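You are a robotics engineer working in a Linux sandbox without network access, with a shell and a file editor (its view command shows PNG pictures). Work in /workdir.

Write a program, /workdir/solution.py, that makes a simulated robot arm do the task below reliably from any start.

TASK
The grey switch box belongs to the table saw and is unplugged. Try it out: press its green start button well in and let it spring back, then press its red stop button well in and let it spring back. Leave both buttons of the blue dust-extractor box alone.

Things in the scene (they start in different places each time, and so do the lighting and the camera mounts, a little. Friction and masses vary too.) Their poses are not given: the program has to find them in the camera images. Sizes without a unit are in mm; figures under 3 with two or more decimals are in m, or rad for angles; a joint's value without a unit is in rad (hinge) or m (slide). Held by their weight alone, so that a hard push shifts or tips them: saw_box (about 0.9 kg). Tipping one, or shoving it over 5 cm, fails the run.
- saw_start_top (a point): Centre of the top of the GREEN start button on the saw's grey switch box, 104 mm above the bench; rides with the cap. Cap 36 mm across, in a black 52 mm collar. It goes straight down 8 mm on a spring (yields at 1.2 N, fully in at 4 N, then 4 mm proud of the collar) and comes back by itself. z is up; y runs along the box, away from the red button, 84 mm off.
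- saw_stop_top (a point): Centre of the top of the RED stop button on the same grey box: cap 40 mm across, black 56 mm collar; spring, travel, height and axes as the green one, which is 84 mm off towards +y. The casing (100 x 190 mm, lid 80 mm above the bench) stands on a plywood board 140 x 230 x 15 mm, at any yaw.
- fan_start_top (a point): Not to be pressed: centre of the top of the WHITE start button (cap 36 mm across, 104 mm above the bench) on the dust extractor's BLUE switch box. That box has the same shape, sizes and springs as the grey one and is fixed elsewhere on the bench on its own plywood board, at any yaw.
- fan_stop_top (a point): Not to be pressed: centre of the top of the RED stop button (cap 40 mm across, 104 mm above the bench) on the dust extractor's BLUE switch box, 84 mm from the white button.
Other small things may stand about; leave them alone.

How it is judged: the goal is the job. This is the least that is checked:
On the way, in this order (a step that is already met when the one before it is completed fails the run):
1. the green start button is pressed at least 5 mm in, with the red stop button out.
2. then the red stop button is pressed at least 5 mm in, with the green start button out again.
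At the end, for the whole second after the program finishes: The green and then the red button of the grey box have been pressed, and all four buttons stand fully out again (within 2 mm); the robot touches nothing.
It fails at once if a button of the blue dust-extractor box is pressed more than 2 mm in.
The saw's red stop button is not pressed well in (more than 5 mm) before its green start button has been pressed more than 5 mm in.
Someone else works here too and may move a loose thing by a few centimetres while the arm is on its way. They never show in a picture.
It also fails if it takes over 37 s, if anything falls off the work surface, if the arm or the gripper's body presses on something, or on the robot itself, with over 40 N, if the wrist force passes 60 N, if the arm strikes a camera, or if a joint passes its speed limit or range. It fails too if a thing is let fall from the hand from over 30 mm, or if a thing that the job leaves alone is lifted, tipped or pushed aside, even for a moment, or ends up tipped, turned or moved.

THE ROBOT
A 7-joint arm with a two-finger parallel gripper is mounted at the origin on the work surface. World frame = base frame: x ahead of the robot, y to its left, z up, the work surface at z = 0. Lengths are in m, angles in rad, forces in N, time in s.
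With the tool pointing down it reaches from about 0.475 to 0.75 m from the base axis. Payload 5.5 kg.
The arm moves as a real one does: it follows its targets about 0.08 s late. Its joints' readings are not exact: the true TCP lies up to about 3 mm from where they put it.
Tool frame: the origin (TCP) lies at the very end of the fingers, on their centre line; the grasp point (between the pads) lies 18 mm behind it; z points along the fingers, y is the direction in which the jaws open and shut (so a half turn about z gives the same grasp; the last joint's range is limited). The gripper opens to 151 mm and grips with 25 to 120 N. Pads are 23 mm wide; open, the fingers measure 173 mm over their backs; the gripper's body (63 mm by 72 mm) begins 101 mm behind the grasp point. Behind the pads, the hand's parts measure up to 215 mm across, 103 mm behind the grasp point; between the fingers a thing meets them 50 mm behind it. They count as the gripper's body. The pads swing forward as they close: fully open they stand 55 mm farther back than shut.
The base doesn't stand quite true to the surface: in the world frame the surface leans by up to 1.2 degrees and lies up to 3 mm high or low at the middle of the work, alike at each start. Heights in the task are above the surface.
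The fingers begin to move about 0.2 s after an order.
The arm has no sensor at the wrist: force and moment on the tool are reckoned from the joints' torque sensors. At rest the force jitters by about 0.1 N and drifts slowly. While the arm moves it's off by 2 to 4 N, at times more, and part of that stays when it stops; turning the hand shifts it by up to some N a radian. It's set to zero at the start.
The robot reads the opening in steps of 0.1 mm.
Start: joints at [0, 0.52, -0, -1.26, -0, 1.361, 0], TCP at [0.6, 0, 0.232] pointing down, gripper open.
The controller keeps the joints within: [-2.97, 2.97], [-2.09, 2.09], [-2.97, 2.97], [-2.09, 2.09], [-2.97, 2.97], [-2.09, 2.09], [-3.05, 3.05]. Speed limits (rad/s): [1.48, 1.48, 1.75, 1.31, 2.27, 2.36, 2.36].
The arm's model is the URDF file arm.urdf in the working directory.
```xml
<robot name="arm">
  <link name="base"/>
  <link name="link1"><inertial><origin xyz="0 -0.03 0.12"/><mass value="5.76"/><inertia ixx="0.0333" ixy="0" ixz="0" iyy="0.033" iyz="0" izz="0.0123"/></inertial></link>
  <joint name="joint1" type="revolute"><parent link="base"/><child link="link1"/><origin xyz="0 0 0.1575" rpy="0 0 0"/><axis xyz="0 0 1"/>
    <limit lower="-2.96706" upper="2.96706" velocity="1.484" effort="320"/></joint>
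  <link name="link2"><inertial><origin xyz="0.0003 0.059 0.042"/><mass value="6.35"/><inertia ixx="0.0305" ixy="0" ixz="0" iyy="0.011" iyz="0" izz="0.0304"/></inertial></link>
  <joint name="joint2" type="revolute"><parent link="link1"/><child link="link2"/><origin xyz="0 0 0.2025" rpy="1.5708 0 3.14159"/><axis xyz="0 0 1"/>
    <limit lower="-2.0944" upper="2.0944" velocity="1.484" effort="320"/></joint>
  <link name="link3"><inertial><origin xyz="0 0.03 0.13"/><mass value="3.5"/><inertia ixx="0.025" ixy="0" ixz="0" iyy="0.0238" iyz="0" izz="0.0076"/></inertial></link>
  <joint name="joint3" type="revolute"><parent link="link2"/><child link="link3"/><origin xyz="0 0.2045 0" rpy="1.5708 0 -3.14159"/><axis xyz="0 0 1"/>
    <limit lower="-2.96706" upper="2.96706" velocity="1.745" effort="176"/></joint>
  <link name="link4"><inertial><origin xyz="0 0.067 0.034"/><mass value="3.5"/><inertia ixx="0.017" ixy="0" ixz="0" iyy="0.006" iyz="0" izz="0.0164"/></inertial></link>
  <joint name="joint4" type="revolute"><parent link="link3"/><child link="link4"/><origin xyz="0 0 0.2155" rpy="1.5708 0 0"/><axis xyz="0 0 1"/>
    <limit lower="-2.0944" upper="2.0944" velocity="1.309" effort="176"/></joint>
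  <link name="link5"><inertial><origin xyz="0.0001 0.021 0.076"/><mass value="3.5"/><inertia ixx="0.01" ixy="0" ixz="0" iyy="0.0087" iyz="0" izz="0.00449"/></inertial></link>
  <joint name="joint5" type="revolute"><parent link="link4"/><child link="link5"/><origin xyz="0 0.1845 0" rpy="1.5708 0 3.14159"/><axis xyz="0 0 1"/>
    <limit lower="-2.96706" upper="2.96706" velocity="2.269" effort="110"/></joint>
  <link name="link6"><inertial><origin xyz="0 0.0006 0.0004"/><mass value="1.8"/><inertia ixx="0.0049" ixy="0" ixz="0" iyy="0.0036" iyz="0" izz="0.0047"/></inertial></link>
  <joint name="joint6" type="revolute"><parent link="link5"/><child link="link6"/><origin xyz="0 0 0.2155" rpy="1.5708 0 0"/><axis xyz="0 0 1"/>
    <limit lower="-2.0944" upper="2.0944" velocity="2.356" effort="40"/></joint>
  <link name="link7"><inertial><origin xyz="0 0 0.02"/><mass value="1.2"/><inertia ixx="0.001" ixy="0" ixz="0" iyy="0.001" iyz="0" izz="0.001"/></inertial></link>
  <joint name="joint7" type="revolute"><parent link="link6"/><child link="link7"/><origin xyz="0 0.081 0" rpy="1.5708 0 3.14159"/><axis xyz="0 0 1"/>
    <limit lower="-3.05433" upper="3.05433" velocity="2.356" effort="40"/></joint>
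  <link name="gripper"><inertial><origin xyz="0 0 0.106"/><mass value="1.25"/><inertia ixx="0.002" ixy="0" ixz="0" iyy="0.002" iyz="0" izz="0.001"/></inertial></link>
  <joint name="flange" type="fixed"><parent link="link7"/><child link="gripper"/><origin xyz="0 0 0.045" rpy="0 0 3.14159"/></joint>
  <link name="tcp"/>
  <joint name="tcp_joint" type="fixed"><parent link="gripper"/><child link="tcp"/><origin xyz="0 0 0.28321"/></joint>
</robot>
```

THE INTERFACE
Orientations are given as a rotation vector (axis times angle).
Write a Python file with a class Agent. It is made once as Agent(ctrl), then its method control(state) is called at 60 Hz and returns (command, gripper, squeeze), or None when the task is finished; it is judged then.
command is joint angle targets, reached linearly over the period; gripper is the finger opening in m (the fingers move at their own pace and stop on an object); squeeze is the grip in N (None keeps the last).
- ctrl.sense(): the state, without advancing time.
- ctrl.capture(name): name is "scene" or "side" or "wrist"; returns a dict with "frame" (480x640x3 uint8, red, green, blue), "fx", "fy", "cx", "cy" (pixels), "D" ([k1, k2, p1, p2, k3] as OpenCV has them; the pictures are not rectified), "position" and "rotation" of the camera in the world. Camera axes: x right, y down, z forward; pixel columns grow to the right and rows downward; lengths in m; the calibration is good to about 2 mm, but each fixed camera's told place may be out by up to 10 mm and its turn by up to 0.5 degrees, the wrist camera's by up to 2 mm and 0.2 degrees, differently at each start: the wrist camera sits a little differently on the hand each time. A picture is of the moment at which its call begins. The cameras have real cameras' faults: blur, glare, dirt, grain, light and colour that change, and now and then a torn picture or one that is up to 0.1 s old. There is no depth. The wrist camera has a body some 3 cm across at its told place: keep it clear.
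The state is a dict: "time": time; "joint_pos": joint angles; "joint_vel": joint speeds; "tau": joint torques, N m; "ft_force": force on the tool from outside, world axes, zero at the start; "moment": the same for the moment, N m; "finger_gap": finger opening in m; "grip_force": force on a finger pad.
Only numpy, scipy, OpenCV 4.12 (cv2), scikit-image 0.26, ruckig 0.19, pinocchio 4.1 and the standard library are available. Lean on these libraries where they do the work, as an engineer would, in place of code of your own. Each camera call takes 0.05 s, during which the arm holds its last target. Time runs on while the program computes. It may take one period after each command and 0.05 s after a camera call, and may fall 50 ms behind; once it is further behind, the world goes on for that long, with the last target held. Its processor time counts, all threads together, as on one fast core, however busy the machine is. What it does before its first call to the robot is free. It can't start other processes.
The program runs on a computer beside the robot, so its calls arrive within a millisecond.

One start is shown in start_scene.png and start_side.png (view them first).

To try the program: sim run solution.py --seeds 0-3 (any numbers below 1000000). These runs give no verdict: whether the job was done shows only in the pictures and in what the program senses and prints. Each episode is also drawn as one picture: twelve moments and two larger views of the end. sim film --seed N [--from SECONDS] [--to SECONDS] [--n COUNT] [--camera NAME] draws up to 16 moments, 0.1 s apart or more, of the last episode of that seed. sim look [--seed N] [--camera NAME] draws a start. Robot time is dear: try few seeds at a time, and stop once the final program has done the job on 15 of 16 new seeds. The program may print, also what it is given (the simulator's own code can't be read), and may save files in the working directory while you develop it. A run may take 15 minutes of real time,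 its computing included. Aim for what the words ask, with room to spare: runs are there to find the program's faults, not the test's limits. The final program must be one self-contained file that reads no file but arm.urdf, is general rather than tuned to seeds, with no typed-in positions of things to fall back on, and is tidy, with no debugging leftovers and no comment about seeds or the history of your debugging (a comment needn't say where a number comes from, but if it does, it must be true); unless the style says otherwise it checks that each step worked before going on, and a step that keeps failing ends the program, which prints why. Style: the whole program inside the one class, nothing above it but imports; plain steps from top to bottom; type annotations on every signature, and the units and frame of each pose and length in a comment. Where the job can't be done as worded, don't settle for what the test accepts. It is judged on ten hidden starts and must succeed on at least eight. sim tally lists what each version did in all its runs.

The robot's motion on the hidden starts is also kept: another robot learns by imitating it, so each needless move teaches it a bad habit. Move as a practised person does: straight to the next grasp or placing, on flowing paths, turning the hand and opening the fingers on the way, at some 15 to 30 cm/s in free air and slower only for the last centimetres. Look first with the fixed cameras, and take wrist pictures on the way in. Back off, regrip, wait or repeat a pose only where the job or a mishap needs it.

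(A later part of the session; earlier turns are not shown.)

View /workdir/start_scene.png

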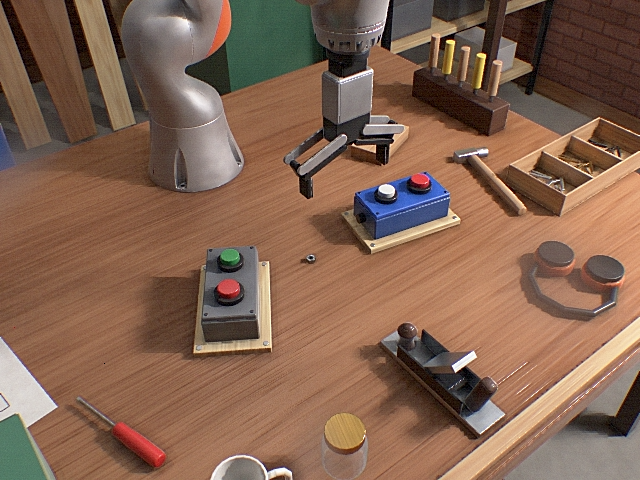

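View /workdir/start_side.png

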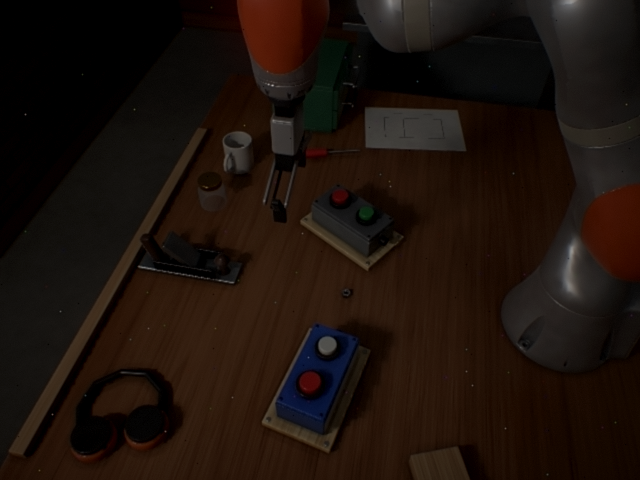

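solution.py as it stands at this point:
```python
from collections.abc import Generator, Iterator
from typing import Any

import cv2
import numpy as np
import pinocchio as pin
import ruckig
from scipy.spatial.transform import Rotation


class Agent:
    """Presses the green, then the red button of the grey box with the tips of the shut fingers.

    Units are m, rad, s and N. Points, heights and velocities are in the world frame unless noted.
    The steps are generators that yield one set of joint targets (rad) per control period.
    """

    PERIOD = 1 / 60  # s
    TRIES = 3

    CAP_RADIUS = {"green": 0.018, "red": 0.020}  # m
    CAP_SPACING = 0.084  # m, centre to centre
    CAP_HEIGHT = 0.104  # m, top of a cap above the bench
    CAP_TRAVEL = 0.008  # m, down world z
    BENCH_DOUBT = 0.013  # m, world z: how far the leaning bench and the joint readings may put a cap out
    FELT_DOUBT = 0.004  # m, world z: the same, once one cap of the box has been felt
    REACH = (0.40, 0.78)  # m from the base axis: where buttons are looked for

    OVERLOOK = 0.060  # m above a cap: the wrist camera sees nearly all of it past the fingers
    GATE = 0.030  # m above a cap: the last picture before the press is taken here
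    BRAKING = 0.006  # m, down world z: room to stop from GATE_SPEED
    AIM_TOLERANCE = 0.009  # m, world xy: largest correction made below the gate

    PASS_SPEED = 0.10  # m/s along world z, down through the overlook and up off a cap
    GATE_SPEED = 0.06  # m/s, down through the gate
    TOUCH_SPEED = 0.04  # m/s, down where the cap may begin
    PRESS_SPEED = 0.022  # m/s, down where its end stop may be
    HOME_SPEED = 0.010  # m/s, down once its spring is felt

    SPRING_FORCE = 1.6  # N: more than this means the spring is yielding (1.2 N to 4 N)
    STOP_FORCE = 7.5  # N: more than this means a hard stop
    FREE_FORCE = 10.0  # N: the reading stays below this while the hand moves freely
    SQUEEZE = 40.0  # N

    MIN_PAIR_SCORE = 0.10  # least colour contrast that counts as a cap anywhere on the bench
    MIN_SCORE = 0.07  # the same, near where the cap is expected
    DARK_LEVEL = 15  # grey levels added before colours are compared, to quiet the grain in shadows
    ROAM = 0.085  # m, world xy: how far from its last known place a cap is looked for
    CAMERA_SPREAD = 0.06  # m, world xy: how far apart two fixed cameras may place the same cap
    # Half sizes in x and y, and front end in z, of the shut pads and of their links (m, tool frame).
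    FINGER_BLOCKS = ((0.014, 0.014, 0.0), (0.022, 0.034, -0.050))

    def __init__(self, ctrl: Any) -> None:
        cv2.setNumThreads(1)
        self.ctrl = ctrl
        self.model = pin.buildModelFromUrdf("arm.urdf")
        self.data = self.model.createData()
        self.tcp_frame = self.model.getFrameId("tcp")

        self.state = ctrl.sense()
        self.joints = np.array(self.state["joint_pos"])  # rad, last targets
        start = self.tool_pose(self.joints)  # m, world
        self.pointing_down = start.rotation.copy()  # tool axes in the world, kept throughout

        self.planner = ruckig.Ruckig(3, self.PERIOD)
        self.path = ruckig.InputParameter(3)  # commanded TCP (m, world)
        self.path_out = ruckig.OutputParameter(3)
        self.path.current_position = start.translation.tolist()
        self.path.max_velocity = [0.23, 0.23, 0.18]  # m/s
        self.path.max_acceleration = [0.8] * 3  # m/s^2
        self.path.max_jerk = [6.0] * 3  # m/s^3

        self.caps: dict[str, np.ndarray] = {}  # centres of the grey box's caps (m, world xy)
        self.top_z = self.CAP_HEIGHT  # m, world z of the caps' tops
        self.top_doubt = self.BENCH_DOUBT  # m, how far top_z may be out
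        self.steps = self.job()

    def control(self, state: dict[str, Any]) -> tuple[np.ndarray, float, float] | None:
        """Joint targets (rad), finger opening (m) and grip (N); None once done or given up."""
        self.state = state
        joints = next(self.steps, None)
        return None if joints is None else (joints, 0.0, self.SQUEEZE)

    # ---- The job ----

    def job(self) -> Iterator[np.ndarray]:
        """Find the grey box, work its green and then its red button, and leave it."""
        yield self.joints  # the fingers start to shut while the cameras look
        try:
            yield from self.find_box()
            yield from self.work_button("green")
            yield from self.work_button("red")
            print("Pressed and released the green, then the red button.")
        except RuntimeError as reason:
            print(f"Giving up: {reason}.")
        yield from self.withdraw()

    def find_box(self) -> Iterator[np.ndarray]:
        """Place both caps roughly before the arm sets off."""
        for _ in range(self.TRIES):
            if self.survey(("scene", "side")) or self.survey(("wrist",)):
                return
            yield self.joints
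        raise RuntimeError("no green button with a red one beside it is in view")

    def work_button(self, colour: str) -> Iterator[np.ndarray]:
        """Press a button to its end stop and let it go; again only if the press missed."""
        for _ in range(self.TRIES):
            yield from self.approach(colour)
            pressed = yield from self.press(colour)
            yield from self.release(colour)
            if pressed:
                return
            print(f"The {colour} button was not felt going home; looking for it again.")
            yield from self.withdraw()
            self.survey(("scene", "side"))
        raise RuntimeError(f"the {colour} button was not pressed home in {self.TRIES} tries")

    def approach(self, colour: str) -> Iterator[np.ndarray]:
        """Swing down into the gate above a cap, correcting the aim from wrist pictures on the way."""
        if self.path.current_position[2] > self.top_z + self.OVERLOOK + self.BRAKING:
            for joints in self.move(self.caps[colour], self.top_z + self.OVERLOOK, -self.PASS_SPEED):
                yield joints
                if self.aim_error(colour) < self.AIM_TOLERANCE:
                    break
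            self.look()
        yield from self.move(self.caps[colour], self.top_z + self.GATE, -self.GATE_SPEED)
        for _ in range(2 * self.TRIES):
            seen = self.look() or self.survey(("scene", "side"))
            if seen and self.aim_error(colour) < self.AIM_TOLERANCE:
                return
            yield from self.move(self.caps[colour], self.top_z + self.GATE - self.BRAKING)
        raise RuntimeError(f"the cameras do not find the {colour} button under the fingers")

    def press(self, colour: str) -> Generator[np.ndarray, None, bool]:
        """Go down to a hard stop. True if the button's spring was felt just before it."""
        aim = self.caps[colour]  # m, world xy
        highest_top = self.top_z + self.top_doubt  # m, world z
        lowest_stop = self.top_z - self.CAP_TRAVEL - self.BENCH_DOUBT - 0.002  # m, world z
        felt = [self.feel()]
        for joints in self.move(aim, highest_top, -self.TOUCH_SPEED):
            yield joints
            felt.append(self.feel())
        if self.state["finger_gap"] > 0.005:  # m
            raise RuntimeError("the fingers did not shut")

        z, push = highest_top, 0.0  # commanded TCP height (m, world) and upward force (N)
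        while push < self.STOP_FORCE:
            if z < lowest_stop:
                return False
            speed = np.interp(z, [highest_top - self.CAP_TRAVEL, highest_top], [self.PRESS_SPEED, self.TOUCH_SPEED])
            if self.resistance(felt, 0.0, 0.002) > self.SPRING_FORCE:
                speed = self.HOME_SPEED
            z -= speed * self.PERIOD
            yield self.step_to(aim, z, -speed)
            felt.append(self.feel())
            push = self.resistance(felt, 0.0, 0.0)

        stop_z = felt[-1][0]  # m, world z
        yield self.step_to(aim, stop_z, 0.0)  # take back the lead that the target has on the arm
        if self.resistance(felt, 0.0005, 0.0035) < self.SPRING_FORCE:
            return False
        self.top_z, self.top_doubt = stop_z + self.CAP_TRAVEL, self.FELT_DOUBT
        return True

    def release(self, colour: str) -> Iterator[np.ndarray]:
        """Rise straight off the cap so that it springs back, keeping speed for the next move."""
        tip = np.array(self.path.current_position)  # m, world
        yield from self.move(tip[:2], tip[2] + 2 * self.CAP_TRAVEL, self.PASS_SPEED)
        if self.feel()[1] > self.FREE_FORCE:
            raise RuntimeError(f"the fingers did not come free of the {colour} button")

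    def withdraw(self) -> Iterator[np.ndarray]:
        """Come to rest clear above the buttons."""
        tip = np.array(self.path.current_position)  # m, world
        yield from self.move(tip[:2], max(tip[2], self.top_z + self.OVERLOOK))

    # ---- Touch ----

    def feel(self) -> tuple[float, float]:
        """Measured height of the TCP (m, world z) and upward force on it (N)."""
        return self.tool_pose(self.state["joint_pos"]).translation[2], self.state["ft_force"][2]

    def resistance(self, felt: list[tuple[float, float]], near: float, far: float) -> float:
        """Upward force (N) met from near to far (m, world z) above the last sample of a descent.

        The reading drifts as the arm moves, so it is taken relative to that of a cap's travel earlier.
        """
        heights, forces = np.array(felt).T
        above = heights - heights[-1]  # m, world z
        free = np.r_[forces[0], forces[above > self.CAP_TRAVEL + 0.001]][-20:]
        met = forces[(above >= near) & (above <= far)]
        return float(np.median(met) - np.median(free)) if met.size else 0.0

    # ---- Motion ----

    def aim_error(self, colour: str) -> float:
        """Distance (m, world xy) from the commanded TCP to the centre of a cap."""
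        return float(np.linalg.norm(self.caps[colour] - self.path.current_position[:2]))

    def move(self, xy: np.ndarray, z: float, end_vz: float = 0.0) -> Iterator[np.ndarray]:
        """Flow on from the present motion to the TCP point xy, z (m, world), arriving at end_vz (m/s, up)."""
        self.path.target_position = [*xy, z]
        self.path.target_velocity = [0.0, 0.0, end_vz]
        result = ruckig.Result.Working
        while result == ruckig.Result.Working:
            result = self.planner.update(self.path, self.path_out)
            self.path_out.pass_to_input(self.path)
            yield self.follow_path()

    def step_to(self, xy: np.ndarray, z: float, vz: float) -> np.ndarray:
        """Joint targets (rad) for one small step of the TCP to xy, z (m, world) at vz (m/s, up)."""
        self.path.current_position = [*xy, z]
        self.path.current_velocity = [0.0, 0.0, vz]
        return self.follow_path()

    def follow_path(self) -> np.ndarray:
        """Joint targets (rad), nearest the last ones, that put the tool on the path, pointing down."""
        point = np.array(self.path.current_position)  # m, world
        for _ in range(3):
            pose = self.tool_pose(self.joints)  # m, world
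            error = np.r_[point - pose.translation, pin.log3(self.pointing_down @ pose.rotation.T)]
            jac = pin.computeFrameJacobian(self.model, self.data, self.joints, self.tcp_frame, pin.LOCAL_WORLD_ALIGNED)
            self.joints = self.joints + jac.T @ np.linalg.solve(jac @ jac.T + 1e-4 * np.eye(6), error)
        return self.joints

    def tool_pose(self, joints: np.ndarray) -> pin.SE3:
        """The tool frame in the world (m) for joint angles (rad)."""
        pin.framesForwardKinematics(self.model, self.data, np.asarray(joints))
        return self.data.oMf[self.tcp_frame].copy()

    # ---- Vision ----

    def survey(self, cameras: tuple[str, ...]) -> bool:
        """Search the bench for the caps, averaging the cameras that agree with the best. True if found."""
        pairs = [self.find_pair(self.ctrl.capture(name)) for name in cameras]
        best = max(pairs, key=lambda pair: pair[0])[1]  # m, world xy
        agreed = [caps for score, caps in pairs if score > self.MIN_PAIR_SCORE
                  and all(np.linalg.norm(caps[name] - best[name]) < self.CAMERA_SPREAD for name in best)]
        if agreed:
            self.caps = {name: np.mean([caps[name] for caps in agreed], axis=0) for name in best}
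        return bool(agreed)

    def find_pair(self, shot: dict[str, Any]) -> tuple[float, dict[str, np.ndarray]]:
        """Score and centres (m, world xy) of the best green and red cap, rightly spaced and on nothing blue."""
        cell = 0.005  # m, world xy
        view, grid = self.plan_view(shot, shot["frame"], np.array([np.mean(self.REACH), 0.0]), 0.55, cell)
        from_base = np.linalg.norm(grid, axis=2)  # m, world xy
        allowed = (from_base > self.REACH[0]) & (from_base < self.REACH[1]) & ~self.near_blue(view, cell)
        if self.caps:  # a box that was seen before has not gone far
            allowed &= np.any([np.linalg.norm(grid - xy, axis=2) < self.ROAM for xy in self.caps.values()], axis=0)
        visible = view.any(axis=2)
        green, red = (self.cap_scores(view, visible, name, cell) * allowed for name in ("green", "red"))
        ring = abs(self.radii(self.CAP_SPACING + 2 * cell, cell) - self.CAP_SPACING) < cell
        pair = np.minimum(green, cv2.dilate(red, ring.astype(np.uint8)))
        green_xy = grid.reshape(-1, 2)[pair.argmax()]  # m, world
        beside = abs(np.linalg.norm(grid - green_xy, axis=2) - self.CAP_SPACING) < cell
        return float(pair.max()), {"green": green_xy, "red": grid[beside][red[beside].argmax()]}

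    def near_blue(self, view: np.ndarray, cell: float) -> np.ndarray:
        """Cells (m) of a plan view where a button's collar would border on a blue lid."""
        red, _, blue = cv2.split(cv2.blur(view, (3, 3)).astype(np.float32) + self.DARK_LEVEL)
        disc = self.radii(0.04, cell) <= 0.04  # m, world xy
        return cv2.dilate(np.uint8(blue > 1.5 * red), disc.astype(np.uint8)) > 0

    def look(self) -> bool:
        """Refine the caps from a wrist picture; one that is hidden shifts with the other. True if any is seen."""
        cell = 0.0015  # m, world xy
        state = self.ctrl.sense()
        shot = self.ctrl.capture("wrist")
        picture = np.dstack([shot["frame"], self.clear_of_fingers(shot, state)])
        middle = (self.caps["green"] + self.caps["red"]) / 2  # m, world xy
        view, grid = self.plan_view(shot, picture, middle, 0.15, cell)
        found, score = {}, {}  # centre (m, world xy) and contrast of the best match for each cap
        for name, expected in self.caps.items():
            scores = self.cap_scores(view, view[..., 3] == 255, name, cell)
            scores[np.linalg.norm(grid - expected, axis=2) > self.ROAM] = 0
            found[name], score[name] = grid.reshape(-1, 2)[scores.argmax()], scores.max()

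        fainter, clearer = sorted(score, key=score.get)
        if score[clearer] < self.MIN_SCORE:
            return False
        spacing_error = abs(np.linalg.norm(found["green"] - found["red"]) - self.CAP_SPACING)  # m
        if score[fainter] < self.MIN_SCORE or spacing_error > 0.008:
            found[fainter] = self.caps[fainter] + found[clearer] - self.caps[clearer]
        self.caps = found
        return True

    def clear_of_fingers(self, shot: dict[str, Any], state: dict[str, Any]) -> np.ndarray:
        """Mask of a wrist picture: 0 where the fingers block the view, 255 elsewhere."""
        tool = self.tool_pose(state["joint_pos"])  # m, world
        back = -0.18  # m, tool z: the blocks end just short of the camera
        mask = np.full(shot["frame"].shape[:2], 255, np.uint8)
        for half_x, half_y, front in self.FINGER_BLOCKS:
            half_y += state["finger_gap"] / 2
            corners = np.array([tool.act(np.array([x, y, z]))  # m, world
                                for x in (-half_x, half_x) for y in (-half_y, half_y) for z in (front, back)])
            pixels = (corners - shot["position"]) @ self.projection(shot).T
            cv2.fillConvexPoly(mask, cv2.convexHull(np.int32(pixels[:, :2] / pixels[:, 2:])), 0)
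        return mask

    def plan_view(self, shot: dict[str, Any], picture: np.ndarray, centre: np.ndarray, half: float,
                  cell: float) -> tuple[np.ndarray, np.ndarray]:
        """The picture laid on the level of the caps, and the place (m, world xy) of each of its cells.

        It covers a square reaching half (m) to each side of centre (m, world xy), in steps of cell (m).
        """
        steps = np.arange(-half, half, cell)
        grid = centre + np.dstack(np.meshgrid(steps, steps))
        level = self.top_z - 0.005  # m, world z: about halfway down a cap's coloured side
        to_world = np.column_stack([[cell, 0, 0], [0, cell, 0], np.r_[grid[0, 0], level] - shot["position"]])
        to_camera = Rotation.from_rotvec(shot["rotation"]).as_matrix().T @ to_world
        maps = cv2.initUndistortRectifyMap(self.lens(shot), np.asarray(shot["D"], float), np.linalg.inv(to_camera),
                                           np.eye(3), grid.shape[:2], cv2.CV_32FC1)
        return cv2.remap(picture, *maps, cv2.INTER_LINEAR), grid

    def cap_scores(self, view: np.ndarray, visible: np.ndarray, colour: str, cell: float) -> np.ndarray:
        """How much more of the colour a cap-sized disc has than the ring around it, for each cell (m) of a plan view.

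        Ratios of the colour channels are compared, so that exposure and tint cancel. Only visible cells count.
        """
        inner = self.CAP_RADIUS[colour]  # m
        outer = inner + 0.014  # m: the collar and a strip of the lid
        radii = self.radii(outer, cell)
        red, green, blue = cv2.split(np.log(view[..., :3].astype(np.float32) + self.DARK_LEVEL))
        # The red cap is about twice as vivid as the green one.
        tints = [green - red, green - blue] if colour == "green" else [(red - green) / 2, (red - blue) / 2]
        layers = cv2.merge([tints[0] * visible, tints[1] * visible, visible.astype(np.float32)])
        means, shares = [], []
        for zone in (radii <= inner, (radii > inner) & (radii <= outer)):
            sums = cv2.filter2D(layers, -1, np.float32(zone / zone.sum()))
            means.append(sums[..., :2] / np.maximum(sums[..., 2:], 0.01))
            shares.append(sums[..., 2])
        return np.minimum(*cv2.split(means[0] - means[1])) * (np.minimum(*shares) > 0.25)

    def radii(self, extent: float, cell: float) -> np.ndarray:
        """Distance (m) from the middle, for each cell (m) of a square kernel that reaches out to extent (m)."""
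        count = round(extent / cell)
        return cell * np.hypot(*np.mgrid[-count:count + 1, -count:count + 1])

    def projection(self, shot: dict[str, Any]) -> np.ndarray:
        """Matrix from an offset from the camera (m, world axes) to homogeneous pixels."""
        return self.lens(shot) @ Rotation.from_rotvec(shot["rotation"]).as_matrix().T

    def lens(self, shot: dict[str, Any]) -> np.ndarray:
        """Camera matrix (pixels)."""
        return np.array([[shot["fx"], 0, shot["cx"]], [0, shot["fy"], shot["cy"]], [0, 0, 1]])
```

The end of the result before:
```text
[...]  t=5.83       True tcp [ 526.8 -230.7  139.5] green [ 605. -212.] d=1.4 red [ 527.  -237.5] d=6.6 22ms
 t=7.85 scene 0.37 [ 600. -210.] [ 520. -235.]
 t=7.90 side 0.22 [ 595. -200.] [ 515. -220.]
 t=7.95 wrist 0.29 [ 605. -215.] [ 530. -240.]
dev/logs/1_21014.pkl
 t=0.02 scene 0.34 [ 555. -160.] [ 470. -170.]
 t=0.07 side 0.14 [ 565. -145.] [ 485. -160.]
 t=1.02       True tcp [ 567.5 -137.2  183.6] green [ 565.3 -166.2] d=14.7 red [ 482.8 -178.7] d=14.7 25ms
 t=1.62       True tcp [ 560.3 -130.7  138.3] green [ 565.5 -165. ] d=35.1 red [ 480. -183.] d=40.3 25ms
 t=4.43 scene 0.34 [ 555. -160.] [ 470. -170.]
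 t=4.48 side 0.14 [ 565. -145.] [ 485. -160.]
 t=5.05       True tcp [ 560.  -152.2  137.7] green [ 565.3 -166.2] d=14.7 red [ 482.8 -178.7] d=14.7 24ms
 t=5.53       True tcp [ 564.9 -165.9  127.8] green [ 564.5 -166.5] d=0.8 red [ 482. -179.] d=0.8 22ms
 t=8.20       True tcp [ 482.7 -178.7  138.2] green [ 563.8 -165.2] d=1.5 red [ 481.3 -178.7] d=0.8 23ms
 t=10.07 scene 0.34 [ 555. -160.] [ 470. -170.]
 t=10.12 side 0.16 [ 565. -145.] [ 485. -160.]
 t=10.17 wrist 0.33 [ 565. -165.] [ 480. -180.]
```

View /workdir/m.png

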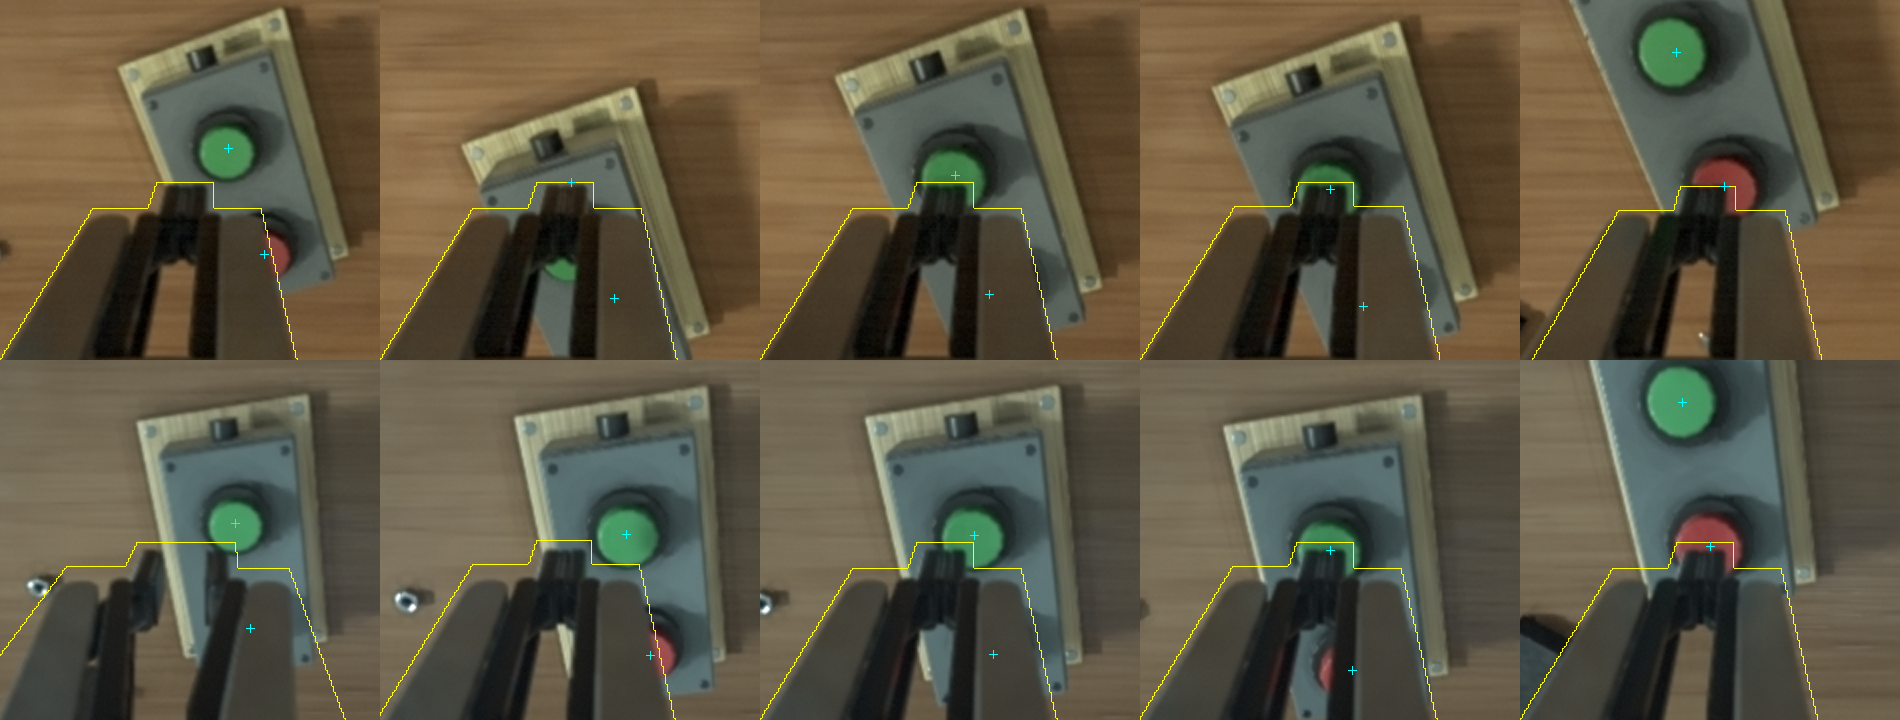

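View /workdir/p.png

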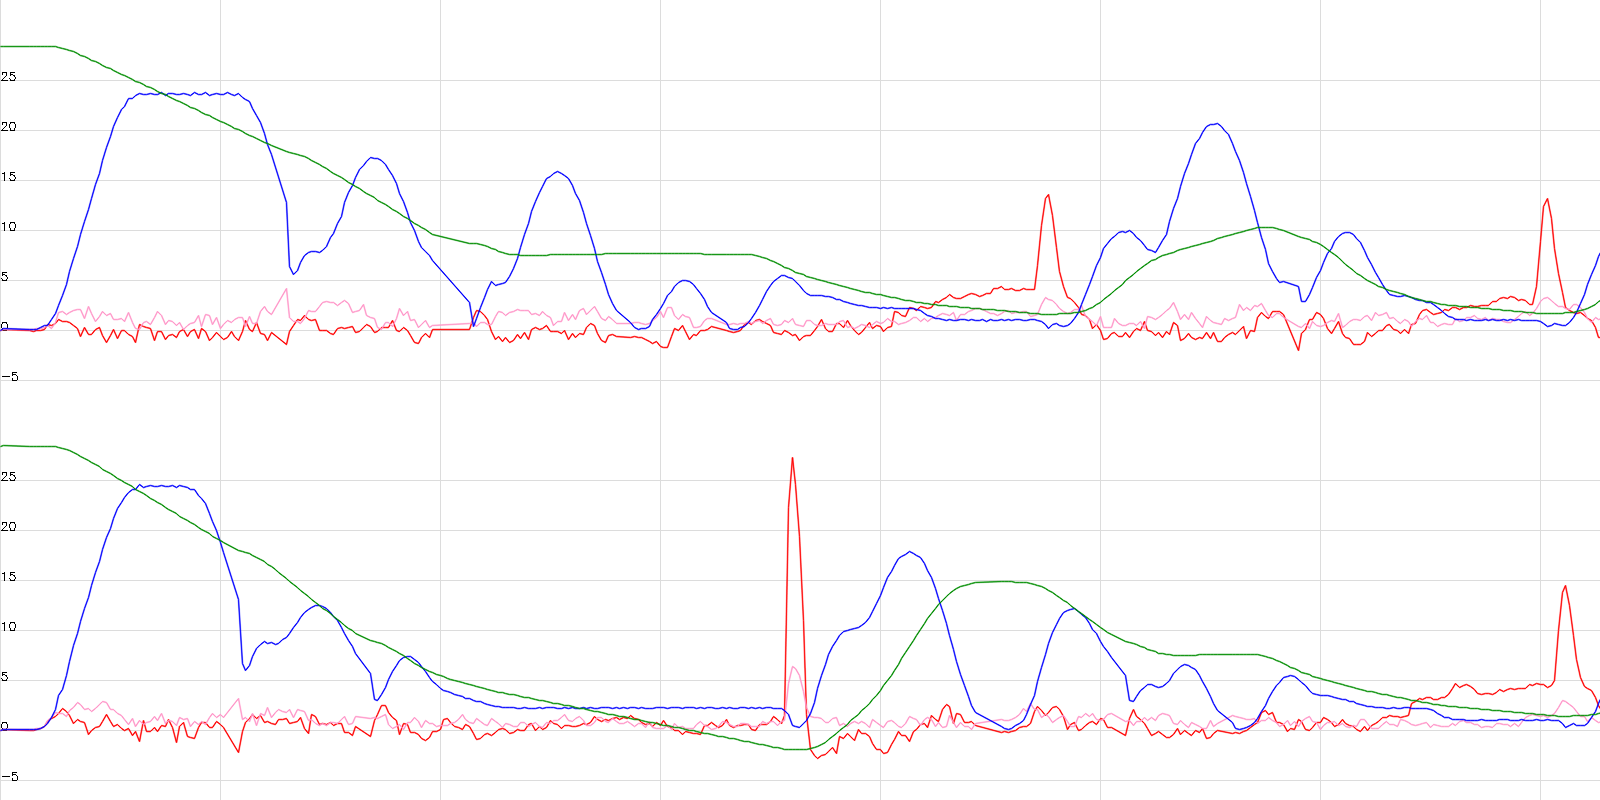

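```bash
cd /workdir; python3 - <<'E'
s=open('solution.py').read()
def rep(a,b):
    global s
    assert s.count(a)==1,a
    s=s.replace(a,b)
rep('''or self.survey(("wrist",)):
''','''or self.survey(("wrist",)):
                print(f"Grey box found, its green button near {self.caps['green'].round(3)} m.")
''')
rep('''        if self.resistance(felt, 0.0005, 0.0035) < self.SPRING_FORCE:
            return False
''','''        spring = self.resistance(felt, 0.0005, 0.0035)  # N, between these heights (m, world z) above the stop
        if spring < self.SPRING_FORCE:
            return False
        print(f"The {colour} button is home at {np.r_[aim, stop_z].round(3)} m, against a spring of {spring:.1f} N.")
''')
rep("0.0, 0.002) > self.SPRING_FORCE:","0.0, 0.002) > self.SPRING_FORCE:  # over the last 0.002 m of world z")
rep("middle, 0.15, cell)","middle, 0.15, cell)  # 0.15 m each way in world xy")
rep("spacing_error > 0.008:","spacing_error > 0.008:  # m, world xy")
rep('> 0.005:  # m\n','> 0.005:  # m, along tool y\n')
rep("        felt = [self.feel()]\n","        felt = [self.feel()]  # heights (m, world z) and upward forces (N) of this descent\n")
rep('''"""Joint targets (rad), finger''','''"""Joint targets (rad), finger''')
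rep('"Pressed and released the green, then the red button."','"Both buttons were pressed and let go."')
open('solution.py','w').write(s)
E
awk 'length>120' solution.py; sed -n 1,185p solution.py; sim run solution.py --seeds 1000-1003
```

```text
from collections.abc import Generator, Iterator
from typing import Any

import cv2
import numpy as np
import pinocchio as pin
import ruckig
from scipy.spatial.transform import Rotation


class Agent:
    """Presses the green, then the red button of the grey box with the tips of the shut fingers.

    Units are m, rad, s and N. Points, heights and velocities are in the world frame unless noted.
    The steps are generators that yield one set of joint targets (rad) per control period.
    """

    PERIOD = 1 / 60  # s
    TRIES = 3

    CAP_RADIUS = {"green": 0.018, "red": 0.020}  # m
    CAP_SPACING = 0.084  # m, centre to centre
    CAP_HEIGHT = 0.104  # m, top of a cap above the bench
    CAP_TRAVEL = 0.008  # m, down world z
    BENCH_DOUBT = 0.013  # m, world z: how far the leaning bench and the joint readings may put a cap out
    FELT_DOUBT = 0.004  # m, world z: the same, once one cap of the box has been felt
    REACH = (0.40, 0.78)  # m from the base axis: where buttons are looked for

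    OVERLOOK = 0.060  # m above a cap: the wrist camera sees nearly all of it past the fingers
    GATE = 0.030  # m above a cap: the last picture before the press is taken here
    BRAKING = 0.006  # m, down world z: room to stop from GATE_SPEED
    AIM_TOLERANCE = 0.009  # m, world xy: largest correction made below the gate

    PASS_SPEED = 0.10  # m/s along world z, down through the overlook and up off a cap
    GATE_SPEED = 0.06  # m/s, down through the gate
    TOUCH_SPEED = 0.04  # m/s, down where the cap may begin
    PRESS_SPEED = 0.022  # m/s, down where its end stop may be
    HOME_SPEED = 0.010  # m/s, down once its spring is felt

    SPRING_FORCE = 1.6  # N: more than this means the spring is yielding (1.2 N to 4 N)
    STOP_FORCE = 7.5  # N: more than this means a hard stop
    FREE_FORCE = 10.0  # N: the reading stays below this while the hand moves freely
    SQUEEZE = 40.0  # N

    MIN_PAIR_SCORE = 0.10  # least colour contrast that counts as a cap anywhere on the bench
    MIN_SCORE = 0.07  # the same, near where the cap is expected
    DARK_LEVEL = 15  # grey levels added before colours are compared, to quiet the grain in shadows
    ROAM = 0.085  # m, world xy: how far from its last known place a cap is looked for
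    CAMERA_SPREAD = 0.06  # m, world xy: how far apart two fixed cameras may place the same cap
    # Half sizes in x and y, and front end in z, of the shut pads and of their links (m, tool frame).
    FINGER_BLOCKS = ((0.014, 0.014, 0.0), (0.022, 0.034, -0.050))

    def __init__(self, ctrl: Any) -> None:
        cv2.setNumThreads(1)
        self.ctrl = ctrl
        self.model = pin.buildModelFromUrdf("arm.urdf")
        self.data = self.model.createData()
        self.tcp_frame = self.model.getFrameId("tcp")

        self.state = ctrl.sense()
        self.joints = np.array(self.state["joint_pos"])  # rad, last targets
        start = self.tool_pose(self.joints)  # m, world
        self.pointing_down = start.rotation.copy()  # tool axes in the world, kept throughout

        self.planner = ruckig.Ruckig(3, self.PERIOD)
        self.path = ruckig.InputParameter(3)  # commanded TCP (m, world)
        self.path_out = ruckig.OutputParameter(3)
        self.path.current_position = start.translation.tolist()
        self.path.max_velocity = [0.23, 0.23, 0.18]  # m/s
        self.path.max_acceleration = [0.8] * 3  # m/s^2
        self.path.max_jerk = [6.0] * 3  # m/s^3

        self.caps: dict[str, np.ndarray] = {}  # centres of the grey box's caps (m, world xy)
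        self.top_z = self.CAP_HEIGHT  # m, world z of the caps' tops
        self.top_doubt = self.BENCH_DOUBT  # m, how far top_z may be out
        self.steps = self.job()

    def control(self, state: dict[str, Any]) -> tuple[np.ndarray, float, float] | None:
        """Joint targets (rad), finger opening (m) and grip (N); None once done or given up."""
        self.state = state
        joints = next(self.steps, None)
        return None if joints is None else (joints, 0.0, self.SQUEEZE)

    # ---- The job ----

    def job(self) -> Iterator[np.ndarray]:
        """Find the grey box, work its green and then its red button, and leave it."""
        yield self.joints  # the fingers start to shut while the cameras look
        try:
            yield from self.find_box()
            yield from self.work_button("green")
            yield from self.work_button("red")
            print("Both buttons were pressed and let go.")
        except RuntimeError as reason:
            print(f"Giving up: {reason}.")
        yield from self.withdraw()

    def find_box(self) -> Iterator[np.ndarray]:
        """Place both caps roughly before the arm sets off."""
        for _ in range(self.TRIES):
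            if self.survey(("scene", "side")) or self.survey(("wrist",)):
                print(f"Grey box found, its green button near {self.caps['green'].round(3)} m.")
                return
            yield self.joints
        raise RuntimeError("no green button with a red one beside it is in view")

    def work_button(self, colour: str) -> Iterator[np.ndarray]:
        """Press a button to its end stop and let it go; again only if the press missed."""
        for _ in range(self.TRIES):
            yield from self.approach(colour)
            pressed = yield from self.press(colour)
            yield from self.release(colour)
            if pressed:
                return
            print(f"The {colour} button was not felt going home; looking for it again.")
            yield from self.withdraw()
            self.survey(("scene", "side"))
        raise RuntimeError(f"the {colour} button was not pressed home in {self.TRIES} tries")

    def approach(self, colour: str) -> Iterator[np.ndarray]:
        """Swing down into the gate above a cap, correcting the aim from wrist pictures on the way."""
        if self.path.current_position[2] > self.top_z + self.OVERLOOK + self.BRAKING:
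            for joints in self.move(self.caps[colour], self.top_z + self.OVERLOOK, -self.PASS_SPEED):
                yield joints
                if self.aim_error(colour) < self.AIM_TOLERANCE:
                    break
            self.look()
        yield from self.move(self.caps[colour], self.top_z + self.GATE, -self.GATE_SPEED)
        for _ in range(2 * self.TRIES):
            seen = self.look() or self.survey(("scene", "side"))
            if seen and self.aim_error(colour) < self.AIM_TOLERANCE:
                return
            yield from self.move(self.caps[colour], self.top_z + self.GATE - self.BRAKING)
        raise RuntimeError(f"the cameras do not find the {colour} button under the fingers")

    def press(self, colour: str) -> Generator[np.ndarray, None, bool]:
        """Go down to a hard stop. True if the button's spring was felt just before it."""
        aim = self.caps[colour]  # m, world xy
        highest_top = self.top_z + self.top_doubt  # m, world z
        lowest_stop = self.top_z - self.CAP_TRAVEL - self.BENCH_DOUBT - 0.002  # m, world z
        felt = [self.feel()]  # heights (m, world z) and upward forces (N) of this descent
        for joints in self.move(aim, highest_top, -self.TOUCH_SPEED):
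            yield joints
            felt.append(self.feel())
        if self.state["finger_gap"] > 0.005:  # m, along tool y
            raise RuntimeError("the fingers did not shut")

        z, push = highest_top, 0.0  # commanded TCP height (m, world) and upward force (N)
        while push < self.STOP_FORCE:
            if z < lowest_stop:
                return False
            speed = np.interp(z, [highest_top - self.CAP_TRAVEL, highest_top], [self.PRESS_SPEED, self.TOUCH_SPEED])
            if self.resistance(felt, 0.0, 0.002) > self.SPRING_FORCE:  # over the last 0.002 m of world z
                speed = self.HOME_SPEED
            z -= speed * self.PERIOD
            yield self.step_to(aim, z, -speed)
            felt.append(self.feel())
            push = self.resistance(felt, 0.0, 0.0)

        stop_z = felt[-1][0]  # m, world z
        yield self.step_to(aim, stop_z, 0.0)  # take back the lead that the target has on the arm
        spring = self.resistance(felt, 0.0005, 0.0035)  # N, between these heights (m, world z) above the stop
        if spring < self.SPRING_FORCE:
            return False
        print(f"The {colour} button is home at {np.r_[aim, stop_z].round(3)} m, against a spring of {spring:.1f} N.")
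        self.top_z, self.top_doubt = stop_z + self.CAP_TRAVEL, self.FELT_DOUBT
        return True

    def release(self, colour: str) -> Iterator[np.ndarray]:
        """Rise straight off the cap so that it springs back, keeping speed for the next move."""
        tip = np.array(self.path.current_position)  # m, world
        yield from self.move(tip[:2], tip[2] + 2 * self.CAP_TRAVEL, self.PASS_SPEED)
        if self.feel()[1] > self.FREE_FORCE:
            raise RuntimeError(f"the fingers did not come free of the {colour} button")

    def withdraw(self) -> Iterator[np.ndarray]:
        """Come to rest clear above the buttons."""
        tip = np.array(self.path.current_position)  # m, world
        yield from self.move(tip[:2], max(tip[2], self.top_z + self.OVERLOOK))

    # ---- Touch ----

    def feel(self) -> tuple[float, float]:
        """Measured height of the TCP (m, world z) and upward force on it (N)."""
        return self.tool_pose(self.state["joint_pos"]).translation[2], self.state["ft_force"][2]
seed 1000: ran (7.57 s)
  peaks (forces smoothed over 0.04 s; joint_speed as a share of its limit): {'wrist_N': 12.36, 'joint_speed': 0.41}
  printed:
    Grey box found, its green button near [0.493 0.16 ] m.
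    The green button is home at [0.5   0.167 0.09 ] m, against a spring of 4.0 N.
    The red button is home at [0.471 0.247 0.089] m, against a spring of 2.6 N.
    Both buttons were pressed and let go.
seed 1001: ran (7.47 s)
  peaks (forces smoothed over 0.04 s; joint_speed as a share of its limit): {'wrist_N': 12.94, 'joint_speed': 0.41}
  printed:
    Grey box found, its green button near [0.548 0.133] m.
    The green button is home at [0.545 0.126 0.091] m, against a spring of 3.2 N.
    The red button is home at [0.591 0.196 0.09 ] m, against a spring of 4.0 N.
    Both buttons were pressed and let go.
seed 1002: ran (7.32 s)
  peaks (forces smoothed over 0.04 s; joint_speed as a share of its limit): {'wrist_N': 11.29, 'joint_speed': 0.27}
  printed:
    Grey box found, its green button near [ 0.538 -0.152] m.
    The green button is home at [ 0.545 -0.166  0.097] m, against a spring of 2.6 N.
    The red button is home at [ 0.512 -0.244  0.098] m, against a spring of 3.7 N.
    Both buttons were pressed and let go.
seed 1003: ran (7.8 s)
  peaks (forces smoothed over 0.04 s; joint_speed as a share of its limit): {'wrist_N': 13.45, 'joint_speed': 0.46}
  printed:
    Grey box found, its green button near [0.463 0.203] m.
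    The green button is home at [0.47  0.197 0.09 ] m, against a spring of 3.8 N.
    The red button is home at [0.548 0.175 0.09 ] m, against a spring of 3.3 N.
    Both buttons were pressed and let go.
seed 1000 drawn, picture: /workdir/pics/film_17_1000.png
seed 1001 drawn, picture: /workdir/pics/film_17_1001.png
seed 1002 drawn, picture: /workdir/pics/film_17_1002.png
seed 1003 drawn, picture: /workdir/pics/film_17_1003.png
4 run
```

View /workdir/pics/film_17_1002.png

```bash
cd /workdir; sim run solution.py --seeds 1004-1009 | grep -v drawn
```

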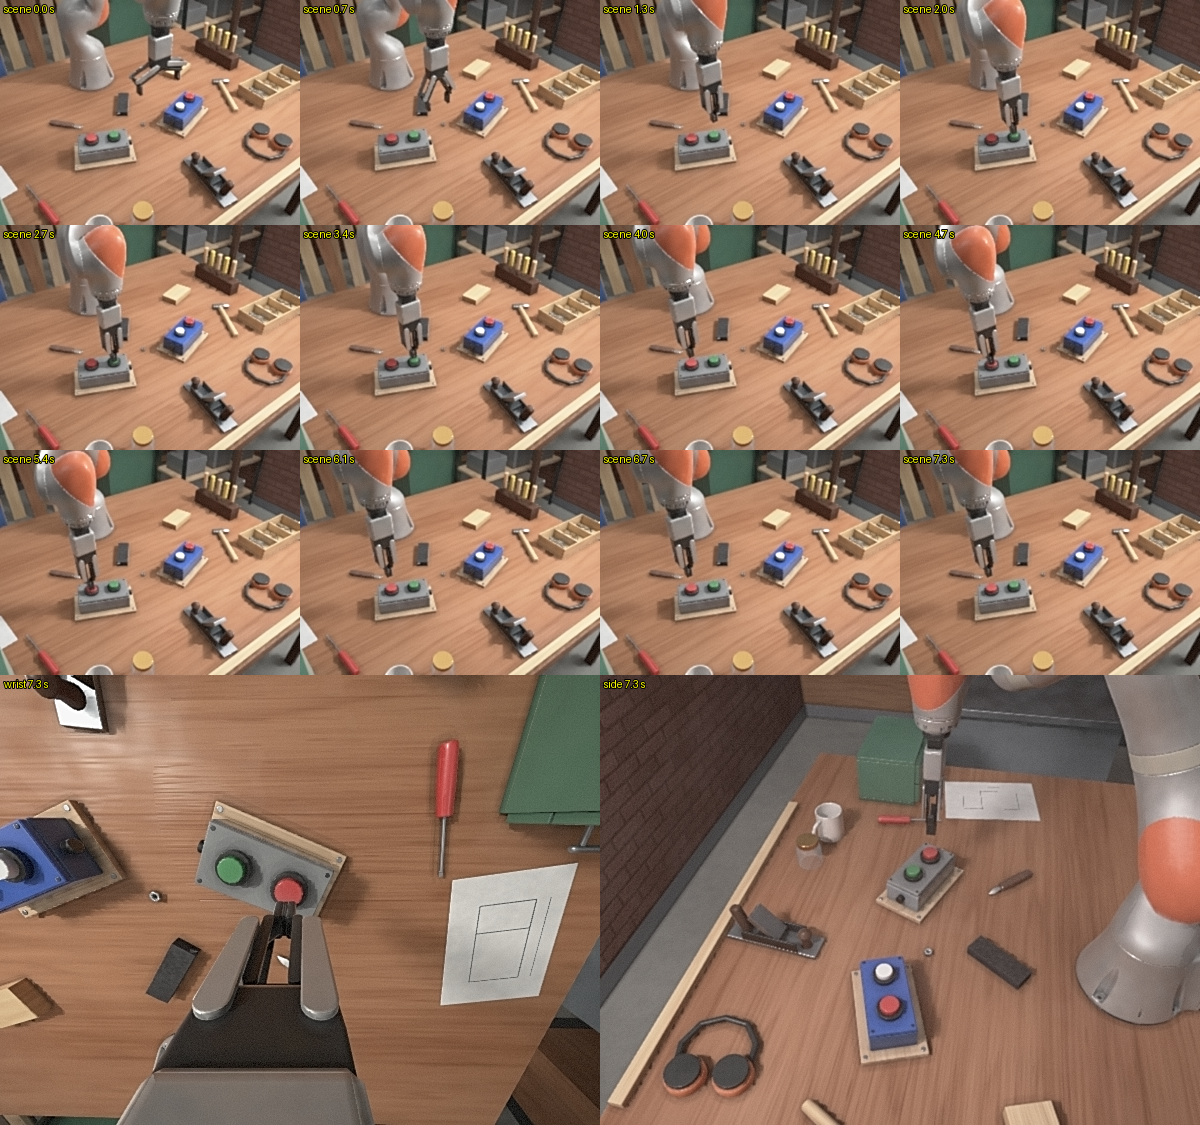

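```text
seed 1004: ran (7.8 s)
  peaks (forces smoothed over 0.04 s; joint_speed as a share of its limit): {'wrist_N': 11.97, 'joint_speed': 0.5}
  printed:
    Grey box found, its green button near [0.62 0.2 ] m.
    The green button is home at [0.617 0.2   0.09 ] m, against a spring of 3.8 N.
    The red button is home at [0.555 0.139 0.091] m, against a spring of 3.5 N.
    Both buttons were pressed and let go.
seed 1005: ran (8.25 s)
  peaks (forces smoothed over 0.04 s; joint_speed as a share of its limit): {'wrist_N': 12.45, 'joint_speed': 0.39}
  printed:
    Grey box found, its green button near [0.463 0.265] m.
    The green button is home at [0.46  0.27  0.088] m, against a spring of 2.6 N.
    The red button is home at [0.535 0.238 0.089] m, against a spring of 3.7 N.
    Both buttons were pressed and let go.
seed 1006: ran (7.62 s)
  peaks (forces smoothed over 0.04 s; joint_speed as a share of its limit): {'wrist_N': 11.35, 'joint_speed': 0.51}
  printed:
    Grey box found, its green button near [ 0.63  -0.205] m.
    The green button is home at [ 0.637 -0.216  0.098] m, against a spring of 3.4 N.
    The red button is home at [ 0.554 -0.235  0.098] m, against a spring of 3.6 N.
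    Both buttons were pressed and let go.
seed 1007: ran (7.37 s)
  peaks (forces smoothed over 0.04 s; joint_speed as a share of its limit): {'wrist_N': 11.51, 'joint_speed': 0.52}
  printed:
    Grey box found, its green button near [ 0.61  -0.175] m.
    The green button is home at [ 0.609 -0.171  0.097] m, against a spring of 4.1 N.
    The red button is home at [ 0.525 -0.169  0.097] m, against a spring of 3.3 N.
    Both buttons were pressed and let go.
seed 1008: ran (7.77 s)
  peaks (forces smoothed over 0.04 s; joint_speed as a share of its limit): {'wrist_N': 11.02, 'joint_speed': 0.23}
  printed:
    Grey box found, its green button near [ 0.625 -0.215] m.
    The green button is home at [ 0.629 -0.216  0.098] m, against a spring of 3.3 N.
    The red button is home at [ 0.612 -0.133  0.096] m, against a spring of 3.3 N.
    Both buttons were pressed and let go.
seed 1009: ran (7.8 s)
  peaks (forces smoothed over 0.04 s; joint_speed as a share of its limit): {'wrist_N': 11.84, 'joint_speed': 0.46}
  printed:
    Grey box found, its green button near [0.53 0.22] m.
    The green button is home at [0.53  0.214 0.09 ] m, against a spring of 2.9 N.
    The red button is home at [0.453 0.174 0.09 ] m, against a spring of 3.2 N.
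    Both buttons were pressed and let go.
6 run
```

```bash
cd /workdir; sim run solution.py --seeds 1010-1015 | grep -v drawn; sim tally; python3 -c "
import cv2,glob,numpy as np
im=[cv2.imread(glob.glob(f'pics/film_*_{s}.png')[0])[740:1125,700:1100] for s in range(1000,1016)]
cv2.imwrite('m.png',np.vstack([np.hstack(im[i:i+4]) for i in range(0,16,4)]))"
```

View /workdir/m.png

```text
seed 1010: ran (7.62 s)
  peaks (forces smoothed over 0.04 s; joint_speed as a share of its limit): {'wrist_N': 11.88, 'joint_speed': 0.23}
  printed:
    Grey box found, its green button near [ 0.6   -0.225] m.
    The green button is home at [ 0.608 -0.227  0.098] m, against a spring of 2.6 N.
    The red button is home at [ 0.595 -0.145  0.097] m, against a spring of 3.3 N.
    Both buttons were pressed and let go.
seed 1011: ran (7.6 s)
  peaks (forces smoothed over 0.04 s; joint_speed as a share of its limit): {'wrist_N': 10.97, 'joint_speed': 0.51}
  printed:
    Grey box found, its green button near [ 0.523 -0.242] m.
    The green button is home at [ 0.526 -0.248  0.098] m, against a spring of 3.1 N.
    The red button is home at [ 0.466 -0.191  0.097] m, against a spring of 3.0 N.
    Both buttons were pressed and let go.
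seed 1012: ran (7.8 s)
  peaks (forces smoothed over 0.04 s; joint_speed as a share of its limit): {'wrist_N': 12.33, 'joint_speed': 0.45}
  printed:
    Grey box found, its green button near [0.498 0.2  ] m.
    The green button is home at [0.503 0.205 0.09 ] m, against a spring of 4.2 N.
    The red button is home at [0.548 0.276 0.088] m, against a spring of 3.4 N.
    Both buttons were pressed and let go.
seed 1013: ran (7.58 s)
  peaks (forces smoothed over 0.04 s; joint_speed as a share of its limit): {'wrist_N': 11.8, 'joint_speed': 0.23}
  printed:
    Grey box found, its green button near [0.588 0.205] m.
    The green button is home at [0.596 0.212 0.09 ] m, against a spring of 2.5 N.
    The red button is home at [0.592 0.127 0.091] m, against a spring of 3.9 N.
    Both buttons were pressed and let go.
seed 1014: ran (7.98 s)
  peaks (forces smoothed over 0.04 s; joint_speed as a share of its limit): {'wrist_N': 11.29, 'joint_speed': 0.28}
  printed:
    Grey box found, its green button near [ 0.563 -0.275] m.
    The green button is home at [ 0.562 -0.278  0.099] m, against a spring of 3.8 N.
    The red button is home at [ 0.544 -0.196  0.097] m, against a spring of 3.2 N.
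    Both buttons were pressed and let go.
seed 1015: ran (7.68 s)
  peaks (forces smoothed over 0.04 s; joint_speed as a share of its limit): {'wrist_N': 13.14, 'joint_speed': 0.49}
  printed:
    Grey box found, its green button near [ 0.508 -0.265] m.
    The green button is home at [ 0.519 -0.274  0.099] m, against a spring of 3.4 N.
    The red button is home at [ 0.454 -0.219  0.098] m, against a spring of 3.9 N.
    Both buttons were pressed and let go.
6 run
version 1, dev/probe.py: 1 runs, on seeds 6; peak wrist force 0 N, highest fall 0 mm, largest shift of a thing to be left alone 0 mm
version 2, dev/logged.py: 2 runs, on seeds 5-6; peak wrist force 65 N, highest fall 0 mm, largest shift of a thing to be left alone 0 mm
version 3, dev/logged.py: 1 runs, on seeds 5; peak wrist force 29 N, highest fall 0 mm, largest shift of a thing to be left alone 0 mm
version 4, dev/logged.py: 3 runs, on seeds 27-29; peak wrist force 16 N, highest fall 0 mm, largest shift of a thing to be left alone 0 mm
version 5, dev/logged.py: 4 runs, on seeds 31-34; peak wrist force 12 N, highest fall 0 mm, largest shift of a thing to be left alone 0 mm
version 6, dev/fault_A.py: 1 runs, on seeds 33; peak wrist force 12 N, highest fall 0 mm, largest shift of a thing to be left alone 0 mm
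version 7, dev/fault_B.py: 1 runs, on seeds 7; peak wrist force 19 N, highest fall 0 mm, largest shift of a thing to be left alone 0 mm
version 8, solution.py as it stands: 16 runs, on seeds 1000-1015; peak wrist force 13 N, highest fall 0 mm, largest shift of a thing to be left alone 0 mm
```

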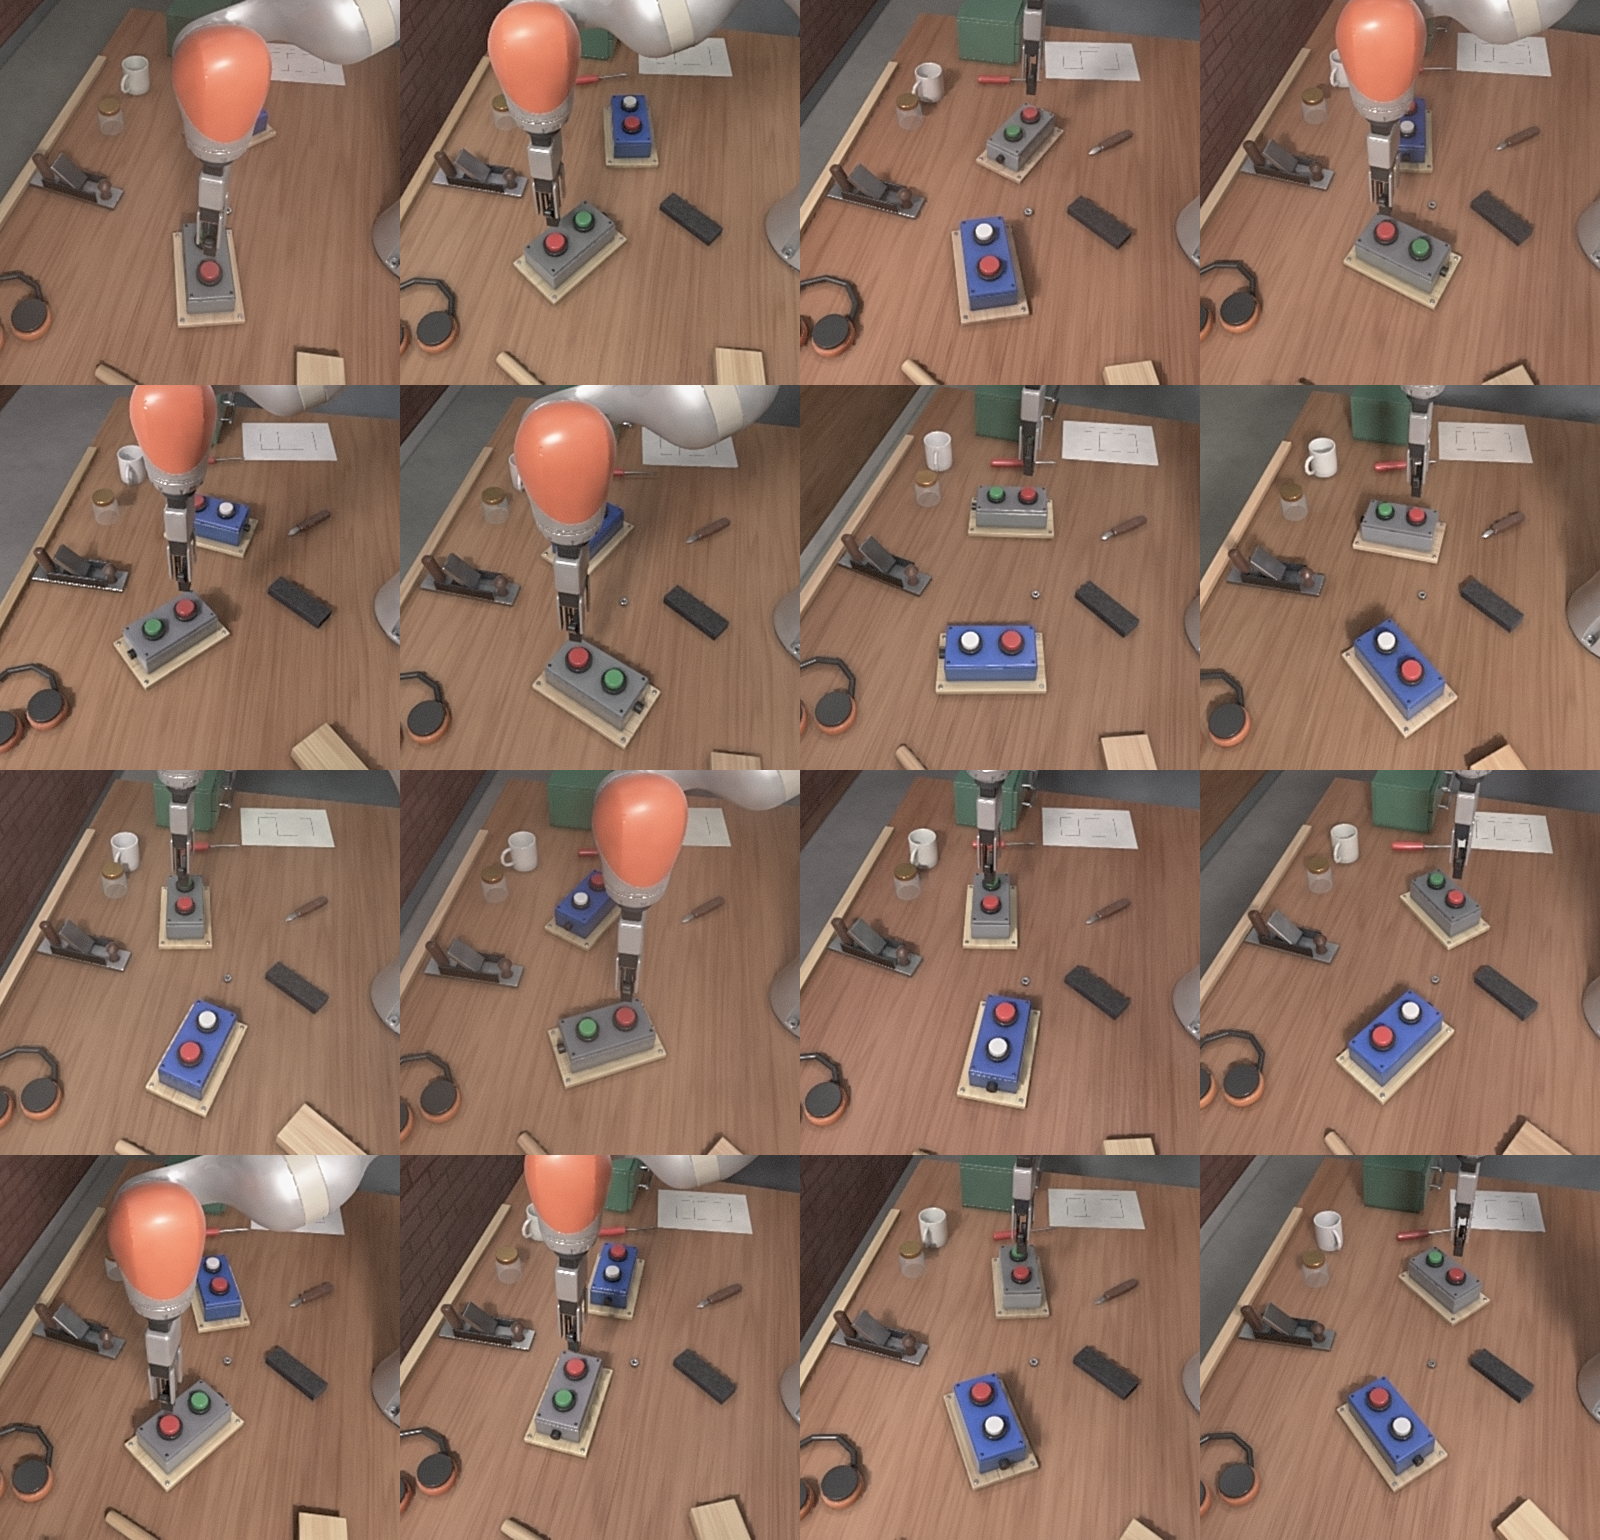

